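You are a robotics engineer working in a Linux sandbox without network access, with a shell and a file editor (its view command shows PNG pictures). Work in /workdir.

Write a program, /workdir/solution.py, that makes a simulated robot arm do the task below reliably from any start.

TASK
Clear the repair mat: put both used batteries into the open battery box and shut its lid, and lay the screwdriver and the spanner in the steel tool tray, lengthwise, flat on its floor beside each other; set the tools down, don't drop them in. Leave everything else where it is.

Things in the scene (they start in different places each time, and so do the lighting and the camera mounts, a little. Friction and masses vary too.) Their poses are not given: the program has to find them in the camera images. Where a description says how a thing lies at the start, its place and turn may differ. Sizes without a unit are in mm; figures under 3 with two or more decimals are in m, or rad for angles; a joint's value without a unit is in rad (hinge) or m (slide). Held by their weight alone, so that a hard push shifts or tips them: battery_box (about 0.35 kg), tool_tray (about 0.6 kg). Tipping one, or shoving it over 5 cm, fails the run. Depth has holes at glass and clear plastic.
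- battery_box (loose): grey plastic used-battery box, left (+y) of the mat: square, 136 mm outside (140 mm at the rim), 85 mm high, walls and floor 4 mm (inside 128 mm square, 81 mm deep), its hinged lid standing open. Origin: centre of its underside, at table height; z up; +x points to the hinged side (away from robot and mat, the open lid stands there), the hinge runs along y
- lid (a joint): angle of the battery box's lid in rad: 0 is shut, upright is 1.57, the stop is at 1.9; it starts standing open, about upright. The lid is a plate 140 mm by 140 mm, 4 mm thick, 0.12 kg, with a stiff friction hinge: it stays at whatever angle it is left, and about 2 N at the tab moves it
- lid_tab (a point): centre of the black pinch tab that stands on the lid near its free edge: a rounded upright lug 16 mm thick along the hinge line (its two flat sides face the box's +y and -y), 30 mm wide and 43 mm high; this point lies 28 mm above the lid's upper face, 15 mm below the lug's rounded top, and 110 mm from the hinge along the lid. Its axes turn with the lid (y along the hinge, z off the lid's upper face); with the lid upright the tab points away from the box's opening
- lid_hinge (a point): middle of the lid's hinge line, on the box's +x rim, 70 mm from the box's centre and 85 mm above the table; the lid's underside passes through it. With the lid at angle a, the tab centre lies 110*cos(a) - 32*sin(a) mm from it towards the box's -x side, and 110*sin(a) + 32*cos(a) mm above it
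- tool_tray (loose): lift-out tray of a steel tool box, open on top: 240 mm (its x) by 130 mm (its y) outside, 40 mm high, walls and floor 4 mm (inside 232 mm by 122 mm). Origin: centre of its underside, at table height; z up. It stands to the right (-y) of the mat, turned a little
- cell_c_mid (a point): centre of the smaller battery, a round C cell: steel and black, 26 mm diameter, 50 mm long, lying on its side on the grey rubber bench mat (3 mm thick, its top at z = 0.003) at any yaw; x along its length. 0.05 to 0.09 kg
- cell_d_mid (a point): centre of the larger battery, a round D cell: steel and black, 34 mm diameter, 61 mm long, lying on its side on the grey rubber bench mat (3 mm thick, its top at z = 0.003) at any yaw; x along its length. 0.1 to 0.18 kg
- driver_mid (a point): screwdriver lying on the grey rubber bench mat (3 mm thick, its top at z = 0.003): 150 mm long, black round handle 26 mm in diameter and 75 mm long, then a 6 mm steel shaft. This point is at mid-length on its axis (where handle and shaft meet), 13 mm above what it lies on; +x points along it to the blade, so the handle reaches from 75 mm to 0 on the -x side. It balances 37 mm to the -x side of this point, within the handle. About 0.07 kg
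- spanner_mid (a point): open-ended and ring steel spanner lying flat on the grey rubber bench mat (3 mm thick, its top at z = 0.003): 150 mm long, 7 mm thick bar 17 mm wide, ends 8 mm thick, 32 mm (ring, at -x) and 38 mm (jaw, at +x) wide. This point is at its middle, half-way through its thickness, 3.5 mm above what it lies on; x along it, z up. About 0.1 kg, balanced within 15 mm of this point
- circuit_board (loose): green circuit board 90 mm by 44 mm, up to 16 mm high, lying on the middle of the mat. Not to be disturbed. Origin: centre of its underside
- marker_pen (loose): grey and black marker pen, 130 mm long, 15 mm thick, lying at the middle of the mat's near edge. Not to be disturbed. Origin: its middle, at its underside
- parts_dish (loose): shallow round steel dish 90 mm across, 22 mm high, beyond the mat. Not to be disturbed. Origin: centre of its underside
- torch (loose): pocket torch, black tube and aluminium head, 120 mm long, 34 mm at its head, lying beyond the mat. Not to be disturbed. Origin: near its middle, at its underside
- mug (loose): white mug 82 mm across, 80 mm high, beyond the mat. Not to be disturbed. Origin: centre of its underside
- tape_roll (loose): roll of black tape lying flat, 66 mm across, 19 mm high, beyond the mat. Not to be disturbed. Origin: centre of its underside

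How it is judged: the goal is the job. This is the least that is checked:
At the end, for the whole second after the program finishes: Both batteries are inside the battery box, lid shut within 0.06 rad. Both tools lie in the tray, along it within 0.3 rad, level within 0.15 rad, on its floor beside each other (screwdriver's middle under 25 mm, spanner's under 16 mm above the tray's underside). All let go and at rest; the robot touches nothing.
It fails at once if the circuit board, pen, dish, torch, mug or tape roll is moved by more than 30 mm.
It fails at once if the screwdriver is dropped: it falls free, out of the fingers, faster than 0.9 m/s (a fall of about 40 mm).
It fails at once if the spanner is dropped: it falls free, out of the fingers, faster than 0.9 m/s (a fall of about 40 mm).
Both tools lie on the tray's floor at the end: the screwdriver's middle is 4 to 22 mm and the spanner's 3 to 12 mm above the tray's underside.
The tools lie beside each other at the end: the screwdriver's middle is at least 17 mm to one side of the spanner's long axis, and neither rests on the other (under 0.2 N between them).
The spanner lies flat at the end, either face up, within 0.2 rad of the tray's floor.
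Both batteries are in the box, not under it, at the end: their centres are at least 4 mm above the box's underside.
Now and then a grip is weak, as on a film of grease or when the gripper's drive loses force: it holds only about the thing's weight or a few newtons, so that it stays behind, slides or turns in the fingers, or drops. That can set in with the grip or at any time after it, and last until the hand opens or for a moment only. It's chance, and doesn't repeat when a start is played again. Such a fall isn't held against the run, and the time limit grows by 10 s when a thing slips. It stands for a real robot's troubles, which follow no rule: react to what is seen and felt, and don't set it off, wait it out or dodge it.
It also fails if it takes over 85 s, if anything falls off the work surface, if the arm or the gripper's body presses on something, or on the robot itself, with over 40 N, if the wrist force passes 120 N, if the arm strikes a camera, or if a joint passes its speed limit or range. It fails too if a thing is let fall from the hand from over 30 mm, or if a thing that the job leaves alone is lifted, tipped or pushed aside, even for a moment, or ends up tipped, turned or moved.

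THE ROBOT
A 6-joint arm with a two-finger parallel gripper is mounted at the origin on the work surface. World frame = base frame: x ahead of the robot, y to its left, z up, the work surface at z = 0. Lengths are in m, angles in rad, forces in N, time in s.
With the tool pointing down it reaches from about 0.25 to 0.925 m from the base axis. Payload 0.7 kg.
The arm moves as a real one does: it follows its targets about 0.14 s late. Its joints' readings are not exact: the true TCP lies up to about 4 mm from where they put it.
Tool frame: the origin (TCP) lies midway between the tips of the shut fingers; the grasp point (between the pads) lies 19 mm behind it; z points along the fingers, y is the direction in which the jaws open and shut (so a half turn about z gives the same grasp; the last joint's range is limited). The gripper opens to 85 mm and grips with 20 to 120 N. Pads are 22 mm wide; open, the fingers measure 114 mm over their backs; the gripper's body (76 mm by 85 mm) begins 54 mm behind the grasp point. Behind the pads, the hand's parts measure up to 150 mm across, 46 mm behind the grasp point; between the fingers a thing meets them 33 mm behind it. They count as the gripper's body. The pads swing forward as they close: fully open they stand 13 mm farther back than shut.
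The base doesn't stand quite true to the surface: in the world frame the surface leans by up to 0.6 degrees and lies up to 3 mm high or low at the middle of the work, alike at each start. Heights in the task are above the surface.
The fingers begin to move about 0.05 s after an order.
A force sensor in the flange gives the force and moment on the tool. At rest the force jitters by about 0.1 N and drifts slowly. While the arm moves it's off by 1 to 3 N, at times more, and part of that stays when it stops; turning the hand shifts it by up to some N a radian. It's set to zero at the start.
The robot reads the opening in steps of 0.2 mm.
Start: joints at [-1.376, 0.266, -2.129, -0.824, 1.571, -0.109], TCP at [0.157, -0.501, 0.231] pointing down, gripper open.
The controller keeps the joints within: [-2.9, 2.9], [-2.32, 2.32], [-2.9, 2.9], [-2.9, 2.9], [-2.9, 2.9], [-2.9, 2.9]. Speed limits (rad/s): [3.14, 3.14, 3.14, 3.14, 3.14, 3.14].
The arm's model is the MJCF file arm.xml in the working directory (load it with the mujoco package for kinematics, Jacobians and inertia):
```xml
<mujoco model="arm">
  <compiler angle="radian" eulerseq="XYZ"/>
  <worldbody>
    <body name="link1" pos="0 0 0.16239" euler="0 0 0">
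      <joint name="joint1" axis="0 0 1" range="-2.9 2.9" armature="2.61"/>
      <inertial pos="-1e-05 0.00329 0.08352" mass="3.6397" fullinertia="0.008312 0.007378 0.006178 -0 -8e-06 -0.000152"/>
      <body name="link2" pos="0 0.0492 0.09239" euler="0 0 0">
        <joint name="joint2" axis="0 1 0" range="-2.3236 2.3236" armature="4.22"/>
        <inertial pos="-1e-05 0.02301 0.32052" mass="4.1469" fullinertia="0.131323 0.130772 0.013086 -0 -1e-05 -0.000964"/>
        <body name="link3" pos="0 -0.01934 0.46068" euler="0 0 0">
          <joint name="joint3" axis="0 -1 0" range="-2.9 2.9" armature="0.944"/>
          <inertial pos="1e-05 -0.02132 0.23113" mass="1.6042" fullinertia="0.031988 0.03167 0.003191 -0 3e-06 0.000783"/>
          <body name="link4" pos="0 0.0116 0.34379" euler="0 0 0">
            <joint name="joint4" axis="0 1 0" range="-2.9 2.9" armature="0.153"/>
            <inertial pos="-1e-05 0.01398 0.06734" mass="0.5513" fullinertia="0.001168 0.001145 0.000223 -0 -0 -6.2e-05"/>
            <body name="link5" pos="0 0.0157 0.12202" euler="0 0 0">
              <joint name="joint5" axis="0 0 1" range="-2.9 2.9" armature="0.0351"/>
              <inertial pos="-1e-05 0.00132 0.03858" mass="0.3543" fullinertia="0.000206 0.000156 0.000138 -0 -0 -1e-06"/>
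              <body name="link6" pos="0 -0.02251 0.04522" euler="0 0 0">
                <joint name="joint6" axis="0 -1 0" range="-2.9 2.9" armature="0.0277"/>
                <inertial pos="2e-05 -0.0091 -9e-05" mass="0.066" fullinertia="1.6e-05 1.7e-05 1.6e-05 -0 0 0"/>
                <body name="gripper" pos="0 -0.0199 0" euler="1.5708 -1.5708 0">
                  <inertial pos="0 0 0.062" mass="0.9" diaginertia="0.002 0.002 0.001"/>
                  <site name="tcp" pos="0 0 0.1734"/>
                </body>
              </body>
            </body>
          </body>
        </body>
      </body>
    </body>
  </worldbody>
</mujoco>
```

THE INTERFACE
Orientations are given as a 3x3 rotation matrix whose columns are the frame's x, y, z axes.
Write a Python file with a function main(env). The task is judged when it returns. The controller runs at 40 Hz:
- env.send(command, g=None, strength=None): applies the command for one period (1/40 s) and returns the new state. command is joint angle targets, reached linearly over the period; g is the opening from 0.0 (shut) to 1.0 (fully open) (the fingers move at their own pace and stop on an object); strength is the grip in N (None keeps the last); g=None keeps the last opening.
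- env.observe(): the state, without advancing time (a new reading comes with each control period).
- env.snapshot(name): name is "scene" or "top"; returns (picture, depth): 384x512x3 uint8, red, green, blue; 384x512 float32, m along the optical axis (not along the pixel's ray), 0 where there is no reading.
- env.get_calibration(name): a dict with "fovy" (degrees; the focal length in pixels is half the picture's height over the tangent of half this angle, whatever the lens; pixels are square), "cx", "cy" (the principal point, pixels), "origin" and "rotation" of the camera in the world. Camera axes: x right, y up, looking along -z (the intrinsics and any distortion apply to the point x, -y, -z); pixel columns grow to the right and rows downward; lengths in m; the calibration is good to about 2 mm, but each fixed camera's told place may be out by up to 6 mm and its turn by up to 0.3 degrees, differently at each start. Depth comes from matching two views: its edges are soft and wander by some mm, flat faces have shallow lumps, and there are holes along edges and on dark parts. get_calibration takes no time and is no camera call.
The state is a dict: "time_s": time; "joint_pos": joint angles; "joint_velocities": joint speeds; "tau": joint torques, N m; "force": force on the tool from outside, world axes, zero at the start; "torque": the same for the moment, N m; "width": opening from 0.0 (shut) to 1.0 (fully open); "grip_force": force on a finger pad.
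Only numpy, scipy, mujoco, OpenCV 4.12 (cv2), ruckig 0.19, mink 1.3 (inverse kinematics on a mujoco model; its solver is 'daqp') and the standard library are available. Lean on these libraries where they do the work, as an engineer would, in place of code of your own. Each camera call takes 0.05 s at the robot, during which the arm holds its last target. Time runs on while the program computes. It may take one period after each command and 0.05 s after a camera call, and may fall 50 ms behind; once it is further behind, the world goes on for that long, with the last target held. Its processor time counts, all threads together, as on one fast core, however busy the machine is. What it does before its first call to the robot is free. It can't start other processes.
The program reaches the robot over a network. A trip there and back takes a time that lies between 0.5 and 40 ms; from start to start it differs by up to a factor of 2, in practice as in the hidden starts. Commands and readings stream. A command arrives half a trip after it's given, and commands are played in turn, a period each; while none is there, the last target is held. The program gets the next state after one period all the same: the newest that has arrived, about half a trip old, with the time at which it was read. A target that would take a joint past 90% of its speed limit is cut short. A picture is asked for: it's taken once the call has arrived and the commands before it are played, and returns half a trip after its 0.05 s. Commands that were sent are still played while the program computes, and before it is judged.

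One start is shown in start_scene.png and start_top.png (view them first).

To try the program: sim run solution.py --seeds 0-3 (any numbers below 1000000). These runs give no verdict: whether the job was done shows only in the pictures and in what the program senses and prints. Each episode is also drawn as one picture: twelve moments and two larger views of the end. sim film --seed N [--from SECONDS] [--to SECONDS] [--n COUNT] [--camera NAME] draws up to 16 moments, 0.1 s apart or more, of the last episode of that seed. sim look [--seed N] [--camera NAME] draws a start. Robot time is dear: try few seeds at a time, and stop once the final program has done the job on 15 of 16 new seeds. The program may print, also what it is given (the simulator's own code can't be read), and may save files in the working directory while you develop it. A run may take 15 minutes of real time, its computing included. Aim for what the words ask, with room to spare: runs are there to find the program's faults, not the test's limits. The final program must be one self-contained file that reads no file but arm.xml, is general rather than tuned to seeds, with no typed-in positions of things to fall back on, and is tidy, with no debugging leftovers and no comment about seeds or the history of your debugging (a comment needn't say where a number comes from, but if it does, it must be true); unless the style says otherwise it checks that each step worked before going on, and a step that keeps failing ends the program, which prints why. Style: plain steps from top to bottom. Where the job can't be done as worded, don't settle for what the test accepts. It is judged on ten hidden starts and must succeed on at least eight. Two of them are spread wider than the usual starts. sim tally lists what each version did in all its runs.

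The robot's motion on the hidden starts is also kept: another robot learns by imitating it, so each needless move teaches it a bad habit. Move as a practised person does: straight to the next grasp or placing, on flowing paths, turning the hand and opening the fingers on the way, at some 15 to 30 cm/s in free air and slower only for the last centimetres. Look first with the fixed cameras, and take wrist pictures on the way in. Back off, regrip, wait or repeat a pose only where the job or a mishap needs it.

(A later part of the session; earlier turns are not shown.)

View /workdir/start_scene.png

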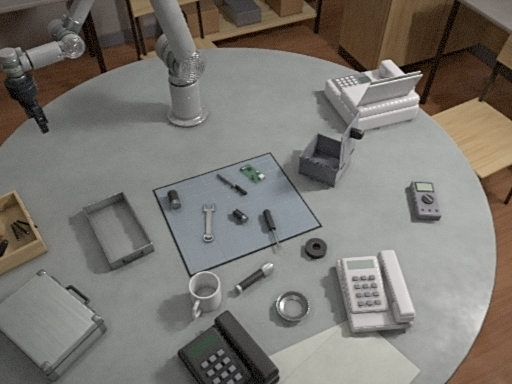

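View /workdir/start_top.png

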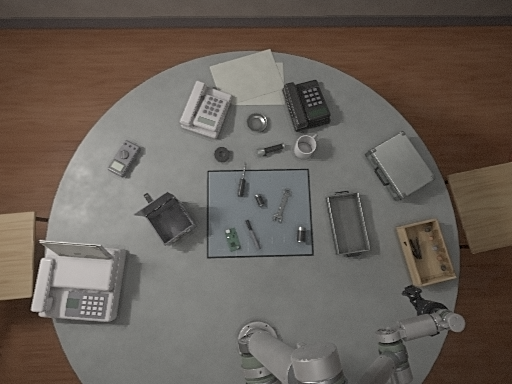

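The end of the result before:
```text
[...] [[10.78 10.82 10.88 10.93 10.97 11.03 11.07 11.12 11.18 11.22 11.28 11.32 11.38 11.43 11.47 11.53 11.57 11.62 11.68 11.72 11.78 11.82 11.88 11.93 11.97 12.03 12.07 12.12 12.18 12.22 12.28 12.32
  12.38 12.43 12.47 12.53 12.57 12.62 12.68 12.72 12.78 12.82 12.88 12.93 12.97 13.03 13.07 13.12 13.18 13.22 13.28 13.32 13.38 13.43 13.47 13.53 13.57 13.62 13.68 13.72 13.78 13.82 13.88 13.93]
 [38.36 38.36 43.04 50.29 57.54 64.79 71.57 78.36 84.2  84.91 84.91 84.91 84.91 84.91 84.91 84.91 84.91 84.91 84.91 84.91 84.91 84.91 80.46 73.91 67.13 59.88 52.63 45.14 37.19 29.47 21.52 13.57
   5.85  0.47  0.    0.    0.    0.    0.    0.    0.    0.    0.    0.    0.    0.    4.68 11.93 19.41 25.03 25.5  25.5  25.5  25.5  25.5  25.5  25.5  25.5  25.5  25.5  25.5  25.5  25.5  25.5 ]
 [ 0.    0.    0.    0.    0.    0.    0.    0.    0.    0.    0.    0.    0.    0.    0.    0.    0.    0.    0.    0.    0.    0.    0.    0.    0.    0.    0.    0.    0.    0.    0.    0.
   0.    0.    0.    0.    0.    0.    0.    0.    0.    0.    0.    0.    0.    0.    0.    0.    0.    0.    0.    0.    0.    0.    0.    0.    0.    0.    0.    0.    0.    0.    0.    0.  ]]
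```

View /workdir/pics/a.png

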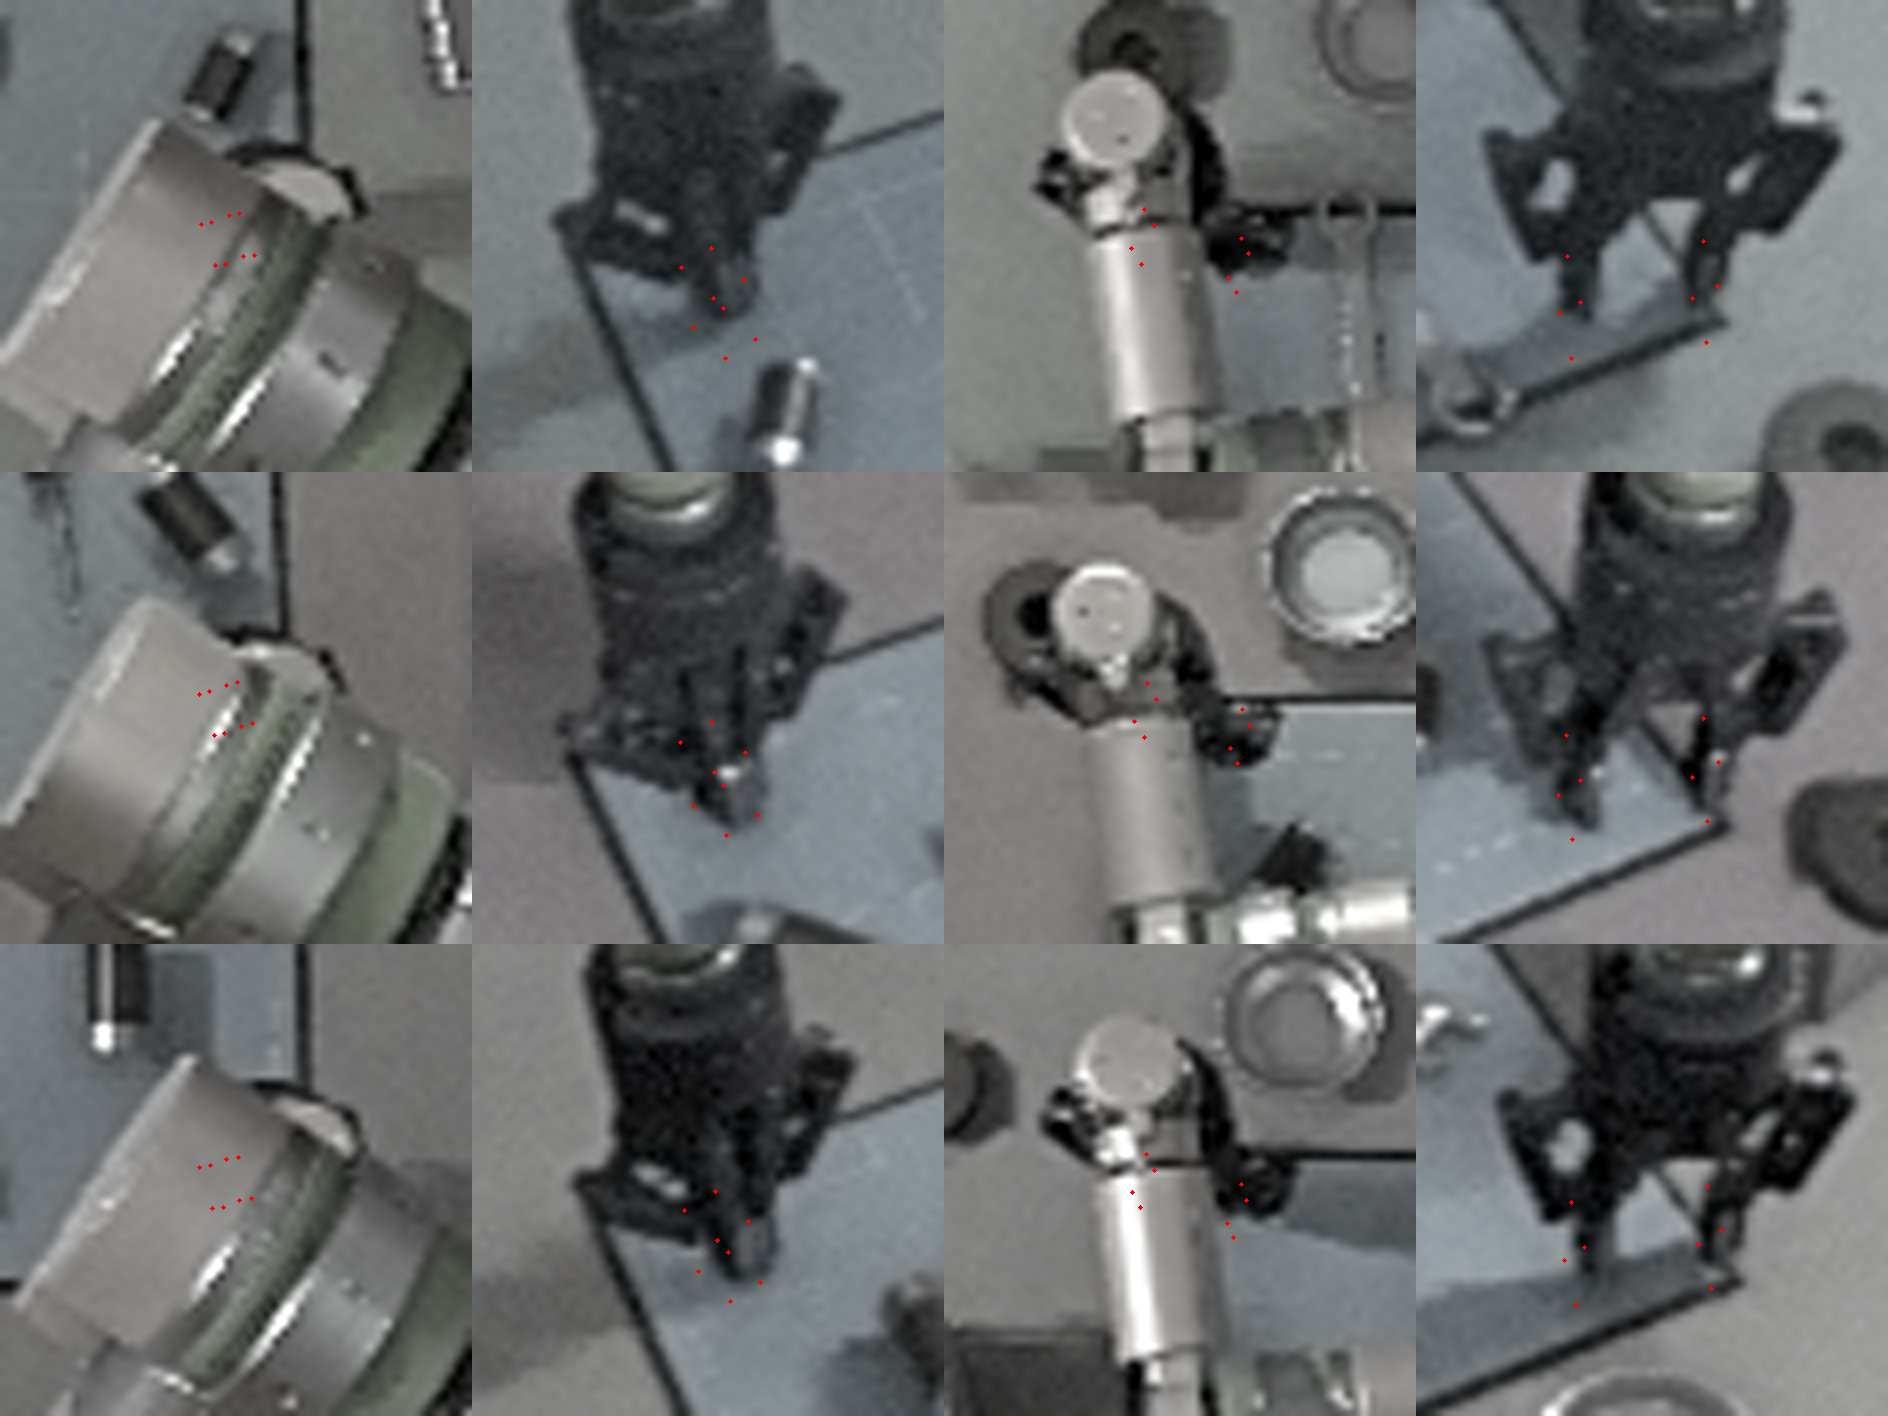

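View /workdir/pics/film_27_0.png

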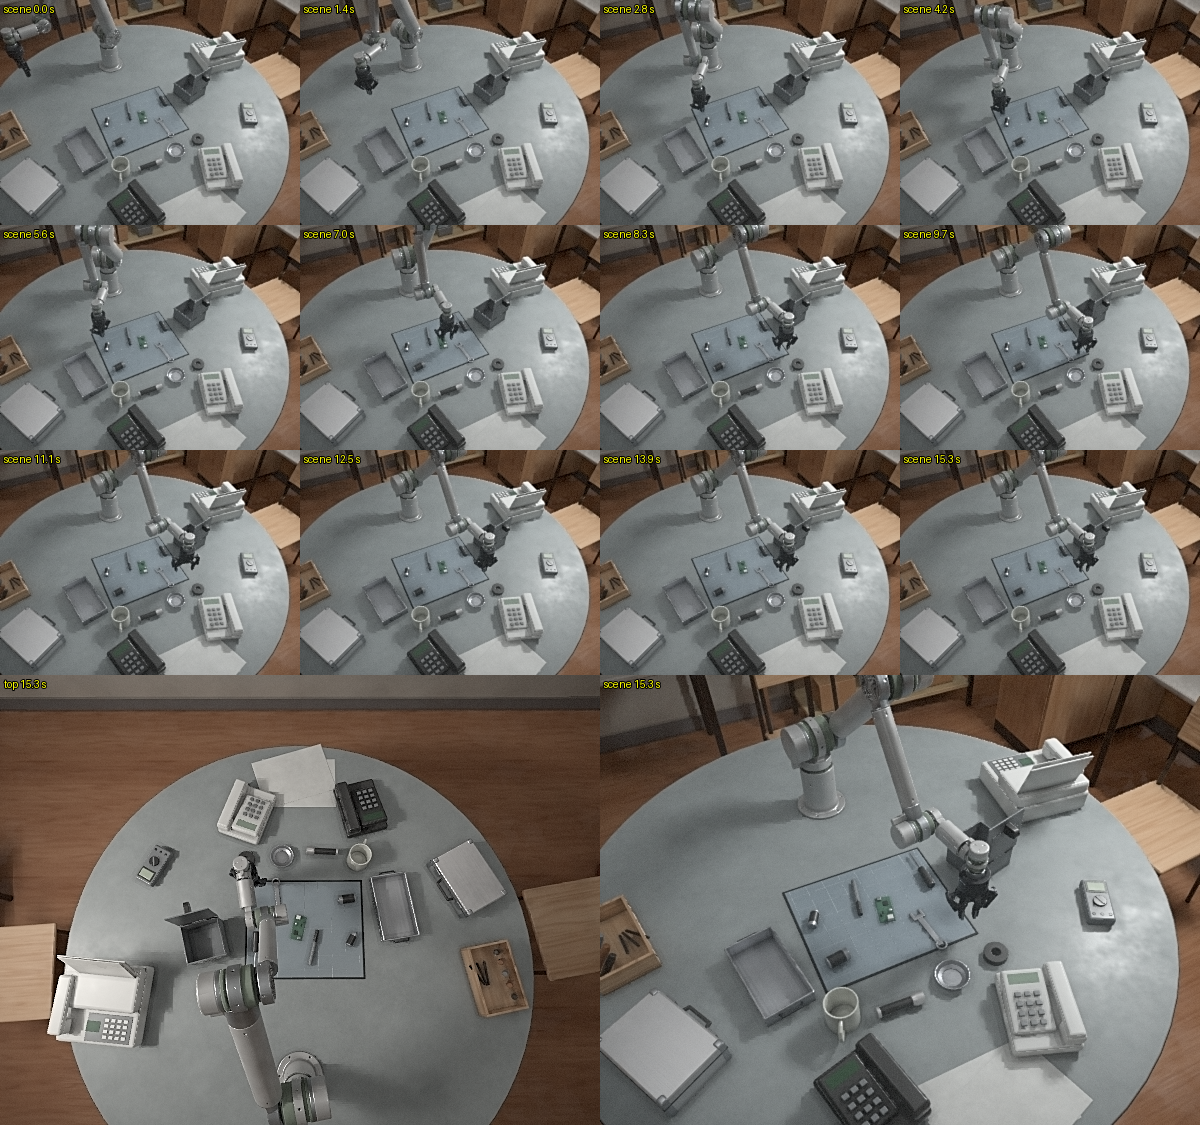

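```bash
cd /workdir; cat > dev/marks.py <<'E'
# offline: pose every camera against the (static) mat's mean pose, then locate the marks on the robot's base
import pickle,numpy as np,cv2,sys
sys.path.insert(0,'dev')
from c import *
from scipy.optimize import least_squares,minimize
from scipy.spatial.transform import Rotation as Ro
PL=np.array([.0025,.0056,.0022])
def truecal(fr,c):
    im,dep=avg(fr); P=cloud(dep,c); dep=dep*~((abs(P[...,0]-.51)<.2)&(abs(P[...,1]+.019)<.235)); co=plane(P,dep); L=mat(im,c,co)
    uv=[];W=[]
    for i in (0,1):
        for j in (2,3):
            x=L[i,1]+L[i,0]*(L[j,1]+.015); y=L[j,1]+L[j,0]*(L[i,1]-.515)
            uv.append(proj(np.array([x,y,co@[x-.5,y,1]+.003]),c))
            x=.5105+(i-.5)*.363; y=-.0187+(2.5-j)*.433; W.append([x,y,PL@[x-.5,y,1]+.003])
    def mk(p): return dict(c,origin=c['origin']+p[:3],rotation=Ro.from_rotvec(p[3:]).as_matrix()@c['rotation'])
    def f(p): return np.r_[(proj(np.array(W),mk(p))-uv).ravel()/.1,(Ro.from_rotvec(p[3:]).apply([-co[0],-co[1],1])[:2]+PL[:2])/.0005,p[:3]/.004,p[3:]/.003]
    r=least_squares(f,np.zeros(6)); return mk(r.x),r.x,im
if __name__=='__main__':
  ims=[]
  for n in ('top','scene'):
    S=[];X=[]
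    for s in range(24):
        d=pickle.load(open('data/s%d.pkl'%s,'rb')); c,x,im=truecal(d[n],d[n+'_cal']); X.append(x*1000)
        g=np.log(im.mean(2)+10); S.append((c,ni.spline_filter(cv2.GaussianBlur(g,(0,0),.6)-cv2.GaussianBlur(g,(0,0),1.5)),im))
    print(np.mean(X,0),np.std(X,0))
    def val(P):
        return np.mean([ni.map_coordinates(g,proj(P,c).T[::-1],prefilter=False).mean() for c,g,_ in S])
    if n=='top':
        for z in (.012,.02):
          for sy in(-1,1):
            b=min((val(np.array([[x,y*sy,z]])),x,y) for x in np.arange(.05,.08,.0005) for y in np.arange(.03,.045,.0005)); print(z,b)
        Y,X=np.meshgrid(np.linspace(.12,-.12,600),np.linspace(.12,-.12,600)); G=np.stack([X,Y,0*X+.012],-1)
    else:
        a=np.linspace(-1.2,.6,25)
        print(min((val(np.c_[r*np.cos(a),r*np.sin(a),0*a+h]),r,h) for r in np.arange(.05,.07,.001) for h in np.arange(.14,.19,.0005)))
        Y,X=np.meshgrid(np.linspace(-.15,.15,600),np.linspace(.22,-.08,600)); G=np.stack([0*X+.06,Y,X],-1)
    ims.append(np.mean([cv2.remap(im,*proj(G,c).astype(np.float32).transpose(2,0,1),cv2.INTER_CUBIC) for c,g,im in S],0))
  cv2.imwrite('pics/a.png',np.hstack(ims)[...,::-1]*1.3)
  from probe import fk
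  rows=[]
  for k,sd in (('0.360',0),('0.343',1),('0.354',2)):
    L,pics,c=pickle.load(open('data/p%s.pkl'%k,'rb')); r=[]; d=pickle.load(open('data/s%d.pkl'%sd,'rb'))
    c={n:truecal(d[n],c[n])[0] for n in c}
    for st,t,s in pics[1:]:
        p,R=fk(st['joint_pos']); p[2]+=.003
        for n,(im,dep) in (('top',t),('scene',s)):
            u,v=np.round(proj(p+[0,0,.04 if n=='scene' else .22],c[n])); a=cv2.resize(cv2.getRectSubPix(im,(39,39),(u,v)),None,fx=12,fy=12,interpolation=cv2.INTER_CUBIC)[...,::-1].copy()
            w=st['width']*.0425
            pts=[[sx*.011,sy*(w+t),z] for sx in(-1,1) for sy in (-1,1) for t in (0,.0075) for z in (-.0015*(w>.01),)] if n=='scene' else [[0,0,-.24],[0,0,-.26]]
            for q in pts:
                q=(proj(p+R@q,c[n])-[u,v]+19.5)*12; cv2.circle(a,tuple(q.astype(int).tolist()),2,(0,0,255),-1)
            r.append(a)
    rows.append(np.hstack(r))
  cv2.imwrite('pics/b.png',np.vstack(rows))
E
python dev/marks.py
```

View /workdir/pics/a.png

View /workdir/pics/b.png

```text
[ 0.1 -0.3  0.6  0.3 -0.2  0.9] [2.7 2.2 2.3 2.5 1.9 2.5]
0.012 (np.float64(-0.3178426699015835), np.float64(0.06250000000000001), np.float64(0.034))
0.012 (np.float64(-0.366961420007006), np.float64(0.06250000000000001), np.float64(0.036000000000000004))
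0.02 (np.float64(-0.31864346756199), np.float64(0.06400000000000002), np.float64(0.0335))
0.02 (np.float64(-0.36694518443226903), np.float64(0.06400000000000002), np.float64(0.036000000000000004))
[-1.4  0.4  0.  -0.2 -0.4  0.1] [2.  2.  2.3 2.3 2.3 2.1]
(np.float64(-0.2565611810491493), np.float64(0.05), np.float64(0.16650000000000004))
[ WARN:0@7.742] global loadsave.cpp:1063 imwrite_ Unsupported depth image for selected encoder is fallbacked to CV_8U.
```

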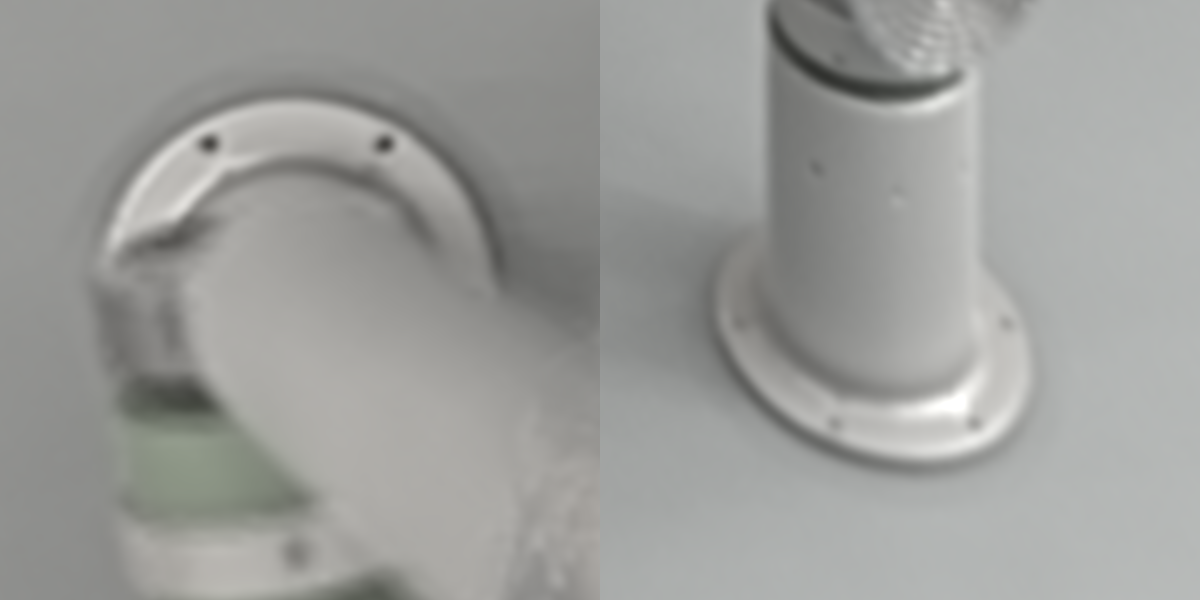

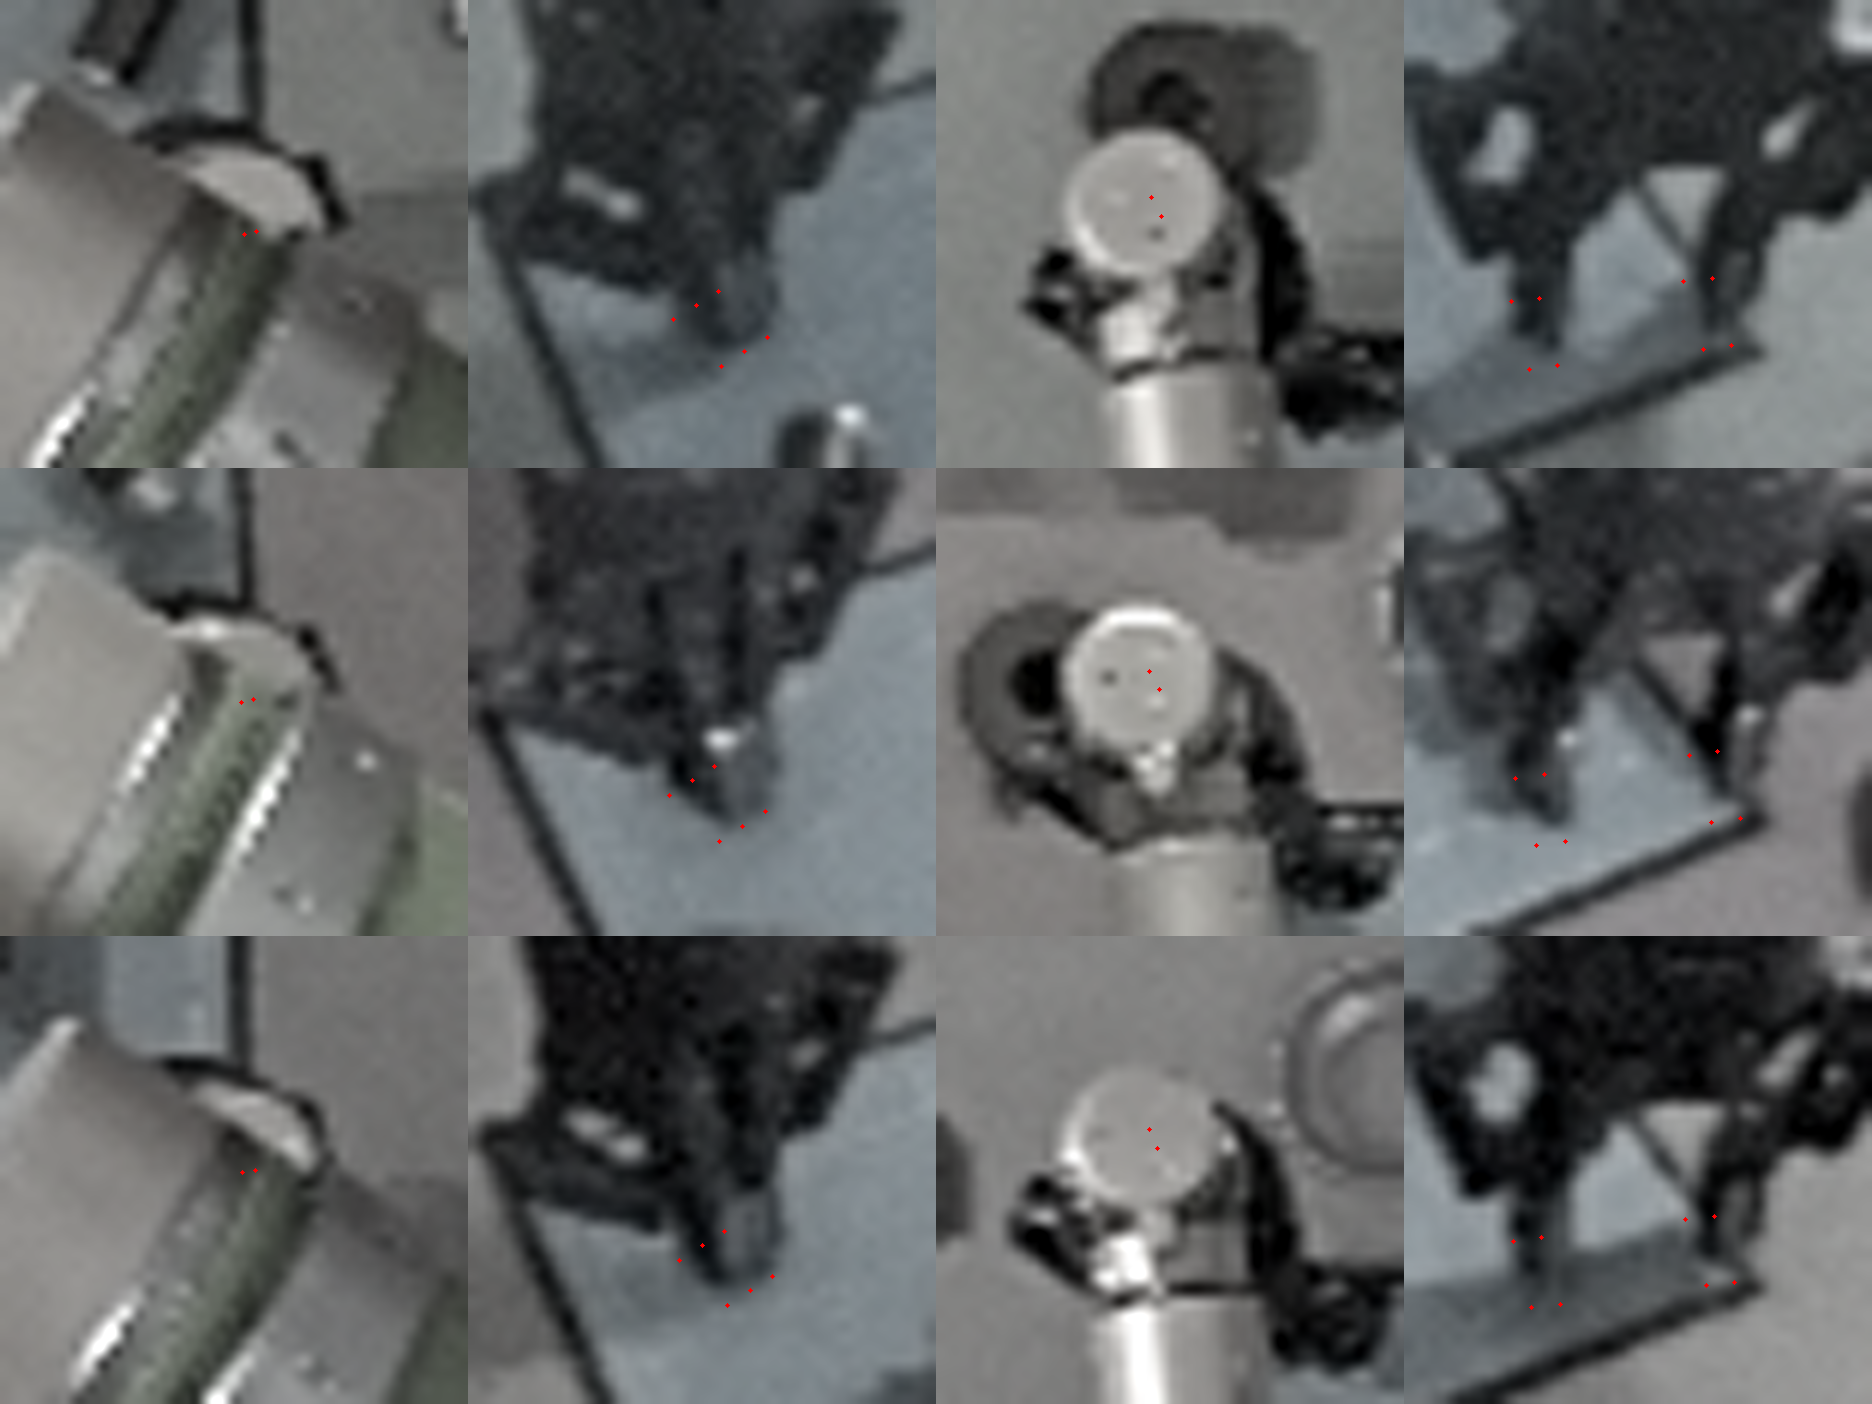

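```bash
cd /workdir; cat > dev/a_cam.py <<'E'
"""Clear the repair mat: tools into the tray, batteries into the box, lid shut.

All places are in the table frame (the base frame, levelled on the work surface), in m and rad.
A pose on the table is (x, y, yaw).  The job itself is in main(), at the end.
"""
import cv2
import mujoco
import numpy as np
from scipy import ndimage
from scipy.optimize import least_squares, minimize
from scipy.spatial import cKDTree
from scipy.spatial.transform import Rotation

cv2.setNumThreads(1)

MAT_TOP, FLOOR = 0.003, 0.004                     # FLOOR: the tray's and the box's
TRAY_HALF, TRAY_RIM = np.array([0.120, 0.065]), 0.040
BOX_HALF, BOX_RIM, HINGE_X, LID_LENGTH = 0.068, 0.085, 0.070, 0.140
WALL = 0.004


class Failure(Exception):
    """A step that could not be made to work."""


# ---------------------------------------------------------------- geometry

def wrap(angle, period=2 * np.pi):
    return (angle + period / 2) % period - period / 2


def from_frame(pose, points):
    """Points given in the frame of a pose, in the table frame (a third coordinate is kept)."""
    c, s = np.cos(pose[2]), np.sin(pose[2])
    out = np.array(points, float)
    out[..., :2] = out[..., :2] @ [[c, s], [-s, c]] + pose[:2]
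    return out


def to_frame(pose, points):
    """The inverse of from_frame."""
    c, s = np.cos(pose[2]), np.sin(pose[2])
    out = np.array(points, float)
    out[..., :2] = (out[..., :2] - pose[:2]) @ [[c, -s], [s, c]]
    return out


def lattice(*axes):
    return np.stack(np.meshgrid(*axes, indexing="ij"), -1)


def block_distance(points, centre, half):
    """Signed distance from points to an axis-aligned rectangle or block."""
    d = np.abs(points - centre) - half
    return np.linalg.norm(np.maximum(d, 0), axis=-1) + np.minimum(d.max(-1), 0)


def blur(image, sigma):
    return cv2.GaussianBlur(np.asarray(image, np.float32), (0, 0), sigma)


def sample(image, pixels):
    """An image's values at fractional pixels (column, row)."""
    flat = pixels.reshape(-1, pixels.shape[-2], 2).astype(np.float32)
    values = cv2.remap(image, flat, None, cv2.INTER_CUBIC, borderMode=cv2.BORDER_REPLICATE)
    return values.reshape(pixels.shape[:-1] + image.shape[2:])


# ---------------------------------------------------------------- cameras

# Dark marks on the robot's own base: two bolt holes in its foot, and the seam at its first joint.
SEAM = np.linspace(-1.4, 0.7, 25)
BASE_MARKS = {"top": np.array([[0.0625, 0.035, 0.012], [0.0625, -0.035, 0.012]]),
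              "scene": np.c_[0.05 * np.cos(SEAM), 0.05 * np.sin(SEAM), np.full(25, 0.1665)]}


class Camera:
    """A fixed camera and its latest view."""

    def __init__(self, env, name):
        told = env.get_calibration(name)
        self.env, self.name = env, name
        self.origin, self.rotation = np.array(told["origin"]), np.array(told["rotation"])
        self.focal = 192 / np.tan(np.radians(told["fovy"]) / 2)
        self.centre = np.array([told["cx"], told["cy"]])
        self.depth_scale = 1.0

    def look(self, frames=3):
        """Take a few frames and average out their noise."""
        pictures, depths = zip(*[self.env.snapshot(self.name) for _ in range(frames)])
        count = np.count_nonzero(depths, axis=0)
        self.colour = np.mean(pictures, axis=0, dtype=np.float32)
        self.grey = np.log(cv2.cvtColor(self.colour, cv2.COLOR_RGB2GRAY) + 10)
        self.depth = np.sum(depths, axis=0) / np.maximum(count, 1)
        self.valid = count > 0

    def project(self, points, origin=None, rotation=None):
        if origin is None:
            origin, rotation = self.origin, self.rotation
        p = (points - origin) @ rotation
        return self.centre + self.focal * p[..., :2] / p[..., 2:] * [-1, 1]

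    def cloud(self):
        """The point seen in each pixel."""
        v, u = np.indices(self.depth.shape)
        rays = np.stack([u - self.centre[0], self.centre[1] - v, np.full(u.shape, -self.focal)], -1)
        return self.origin + rays @ self.rotation.T * (self.depth * self.depth_scale / self.focal)[..., None]


def fit_table(camera, mat, mat_half):
    """The table as this camera sees it: (a, b, c) of z = a x + b y + c."""
    p = camera.cloud()[::2, ::2][camera.valid[::2, ::2]]
    p = p[(np.abs(p[:, 2]) < 0.03) & (np.linalg.norm(p[:, :2] - mat[:2], axis=1) < 0.7)]
    p[block_distance(to_frame(mat, p[:, :2]), 0, mat_half) < 0, 2] -= MAT_TOP
    terms, keep = np.c_[p[:, :2], np.ones(len(p))], np.ones(len(p), bool)
    for tolerance in (0.012, 0.008, 0.007, 0.007, 0.007):
        plane = np.linalg.lstsq(terms[keep], p[keep, 2], rcond=None)[0]
        keep = np.abs(terms @ plane - p[:, 2]) < tolerance
    return plane


def on_plane(plane, xy, height):
    return np.concatenate([xy, (xy @ plane[:2] + plane[2] + height)[..., None]], -1)


def find_mat(camera):
    """The mat's rough pose and half size: the large blue-grey patch within the arm's reach."""
    grid = lattice(np.arange(0.1, 1.0, 0.004), np.arange(-0.55, 0.55, 0.004), [0.0])[:, :, 0]
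    colour = np.log(blur(sample(camera.colour, camera.project(grid)), 1) + 10)
    blue = colour[..., 2] + colour[..., 1] - 2 * colour[..., 0]
    table, mat = np.percentile(blue, [45, 92])
    mask = cv2.morphologyEx(np.uint8(blue > (table + mat) / 2), cv2.MORPH_OPEN, np.ones((3, 3)))
    outlines = cv2.findContours(mask, cv2.RETR_EXTERNAL, cv2.CHAIN_APPROX_SIMPLE)[0]
    outline = max(outlines, key=cv2.contourArea)[:, 0]
    centre, size, degrees = cv2.minAreaRect(np.float32(grid[outline[:, 1], outline[:, 0], :2]))
    if min(size) < 0.2:
        raise Failure("the mat was not found")
    return np.r_[centre, np.radians(degrees)], np.array(size) / 2


def mat_corners(camera, plane, mat, mat_half):
    """The corners of the mat's black border, as this camera sees them."""
    ridge = blur(camera.grey, 0.7) - blur(camera.grey, 2.5)
    lines = []
    for side in range(4):
        frame = mat + [0, 0, side * np.pi / 2]
        across = mat_half[side % 2] + np.arange(-0.03, 0.03, 0.0005)
        along = mat_half[1 - side % 2] * np.linspace(-0.9, 0.9, 80)
        points = on_plane(plane, from_frame(frame, lattice(across, along)), MAT_TOP)
        edge = across[sample(ridge, camera.project(points)).argmin(0)]
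        line = [0, np.median(edge)]
        for tolerance in (0.008, 0.004, 0.002, 0.0015):
            keep = np.abs(np.polyval(line, along) - edge) < tolerance
            if keep.sum() < 15:
                raise Failure(f"the mat's border is not clear in the {camera.name} camera")
            line = np.polyfit(along[keep], edge[keep], 1)
        a, b = from_frame(frame, [[line[1], 0, 1], [line[1] + line[0], 1, 1]])
        lines.append(np.cross(a, b))
    corners = np.cross(lines, np.roll(lines, 1, axis=0))
    return corners[:, :2] / corners[:, 2:]


def calibrate(cameras):
    """Adjust the cameras' told poses until they agree on the table, the mat and the robot's base.

    The cameras are left in the table frame.  Returns that frame's rotation and origin in the base
    frame, and the mat's corners.
    """
    mat, mat_half = find_mat(cameras[0])
    seen = []
    for camera in cameras:
        plane = fit_table(camera, mat, mat_half)
        corners = mat_corners(camera, plane, mat, mat_half)
        shifts = lattice(*[np.arange(-5, 5, 0.125)] * 2).reshape(-1, 1, 2)
        marks = camera.project(BASE_MARKS[camera.name]) + shifts
        darkest = sample(blur(camera.grey, 0.6) - blur(camera.grey, 1.5), marks).mean(1).argmin()
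        seen.append((plane, camera.project(on_plane(plane, corners, MAT_TOP)), marks[darkest].mean(0)))

    def adjusted(x, i):
        camera, plane = cameras[i], seen[i][0]
        shift, turn = x[11:].reshape(2, 2, 3)[i]
        origin, turn = camera.origin + shift, cv2.Rodrigues(turn)[0]
        scale = (origin[2] - x[:3] @ [*origin[:2], 1]) / (camera.origin[2] - plane @ [*camera.origin[:2], 1])
        return origin, turn @ camera.rotation, scale, turn @ [*-plane[:2], 1]

    def misfit(x):
        errors = [x[11:] / 0.0023]
        for i, (_, corner_pixels, mark_pixel) in enumerate(seen):
            origin, rotation, scale, normal = adjusted(x, i)
            points = np.r_[on_plane(x[:3], x[3:11].reshape(4, 2), MAT_TOP), BASE_MARKS[cameras[i].name]]
            pixels = cameras[i].project(points, origin, rotation)
            errors += [(pixels[:4] - corner_pixels).ravel() / 0.12, (pixels[4:].mean(0) - mark_pixel) / 0.2,
                       (normal[:2] + x[:2]) / 0.0006, [(scale - 1) / 0.003]]
        return np.concatenate(errors)

    x = least_squares(misfit, np.r_[plane, corners.ravel(), np.zeros(12)], loss="soft_l1", f_scale=3,
                      ftol=1e-4).x
    level, table_origin = Rotation.from_rotvec([x[1], -x[0], 0]).as_matrix(), np.array([0, 0, x[2]])
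    for i, camera in enumerate(cameras):
        origin, rotation, camera.depth_scale, _ = adjusted(x, i)
        camera.origin, camera.rotation = level.T @ (origin - table_origin), level.T @ rotation
    return level, table_origin, x[3:11].reshape(4, 2)

E
cat > dev/fake.py <<'E'
import pickle
class Env:
    def __init__(s,k): s.d=pickle.load(open('/workdir/data/s%s.pkl'%k,'rb')); s.i=0
    def get_calibration(s,n): return s.d[n+'_cal']
    def snapshot(s,n): s.i+=1; return s.d[n][s.i%3]
    def observe(s): return s.d['st']
E
cat > dev/t1.py <<'E'
import sys,time; sys.path.insert(0,'dev')
from a_cam import *; from fake import Env
np.set_printoptions(precision=1,suppress=True,linewidth=200)
o=[];ims=[]
for s in range(24):
    e=Env(s); t=time.process_time(); cs=[Camera(e,n) for n in('top','scene')]; [c.look() for c in cs]
    m,h=find_mat(cs[0]); L,z,co=calibrate(cs)
    o.append(np.r_[m,h,-L[:2,2],z[2]-.5*L[0,2],co.mean(0),time.process_time()-t]*1000)
    colour=np.log(blur(cs[0].colour,1)+10)[100:320,110:400]; ims.append(np.clip((colour[..., 2] + colour[..., 1] - 2 * colour[..., 0])*500+80,0,255))
o=np.array(o);print(o,o.mean(0),o.std(0),sep='\n')
cv2.imwrite('pics/a.png',np.uint8(np.vstack([np.hstack(ims[i:i+6]) for i in range(0,24,6)])))
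E
OMP_NUM_THREADS=1 python dev/t1.py
```

View /workdir/pics/a.png

```text
[[ 515.   -17.4 1559.7  219.8  183.3    1.3    5.5    1.9  511.4  -20.1   76. ]
 [ 506.   -10.  1570.8  216.   182.     2.2    6.7    2.3  510.2  -19.5   67.2]
 [ 518.   -18.  1570.8  220.   182.     2.1    5.9    3.4  511.4  -19.8   62.7]
 [ 512.   -24.  1570.8  218.   184.     1.9    4.     2.   511.   -19.2   61.3]
 [ 506.   -20.    -0.   182.   218.     2.2    4.2    2.7  510.5  -19.8   57.6]
 [ 510.   -20.  1570.8  218.   182.     0.9    4.6    0.9  510.3  -20.2   63.7]
 [ 510.   -24.  1570.8  218.   182.     3.6    3.6    2.7  511.7  -18.5   59.2]
 [ 510.   -22.  1570.8  216.   182.     3.3    5.3    1.7  510.3  -19.1   63.7]
 [ 512.   -24.  1570.8  218.   184.     1.8    4.1    2.1  511.8  -20.4   64.5]
 [ 518.   -18.  1570.8  216.   182.     1.9    4.6    2.7  510.9  -20.1   61.7]
 [ 510.   -20.     0.   182.   218.     2.2    6.4    2.2  510.9  -18.9   65.2]
 [ 504.   -20.  1570.8  218.   180.     1.8    5.2    1.8  509.9  -19.3   67.8]
 [ 512.   -16.  1570.8  218.   184.     2.8    4.5    0.9  509.7  -20.4   61.8]
 [ 516.   -16.    -0.   184.   218.     3.9    4.2    4.6  510.8  -19.7   59.5]
 [ 510.   -14.  1570.8  216.   182.     3.6    4.6    2.6  510.7  -18.3   60.8]
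 [ 510.   -16.  1570.8  218.   182.     1.3    6.9    2.5  511.2  -20.    62.7]
 [ 508.   -24.  1570.8  218.   184.     1.6    4.8    0.8  510.2  -19.6   67.3]
 [ 504.   -12.  1570.8  218.   184.     2.3    4.4    1.2  510.7  -18.5   66.8]
 [ 512.   -18.  1570.8  216.   184.     1.4    6.2    0.9  509.9  -20.1   72.3]
 [ 514.   -14.  1570.8  216.   182.     1.     4.7    3.2  510.9  -18.5   68.2]
 [ 510.   -26.  1570.8  216.   182.     1.9    3.4    2.7  511.4  -20.7   64.1]
 [ 516.   -14.  1570.8  216.   184.     4.1    6.     4.4  512.4  -19.6   65.1]
 [ 510.   -22.  1570.8  216.   182.     2.8    5.4    3.8  510.9  -19.7   69.3]
 [ 510.   -24.    -0.   182.   218.     2.2    5.1    3.3  510.2  -20.4   66.9]]
[ 511.   -18.9 1308.5  211.5  188.6    2.3    5.     2.4  510.8  -19.6   64.8]
[  3.8   4.2 585.2  13.   13.2   0.9   0.9   1.    0.7   0.7   4.2]
```

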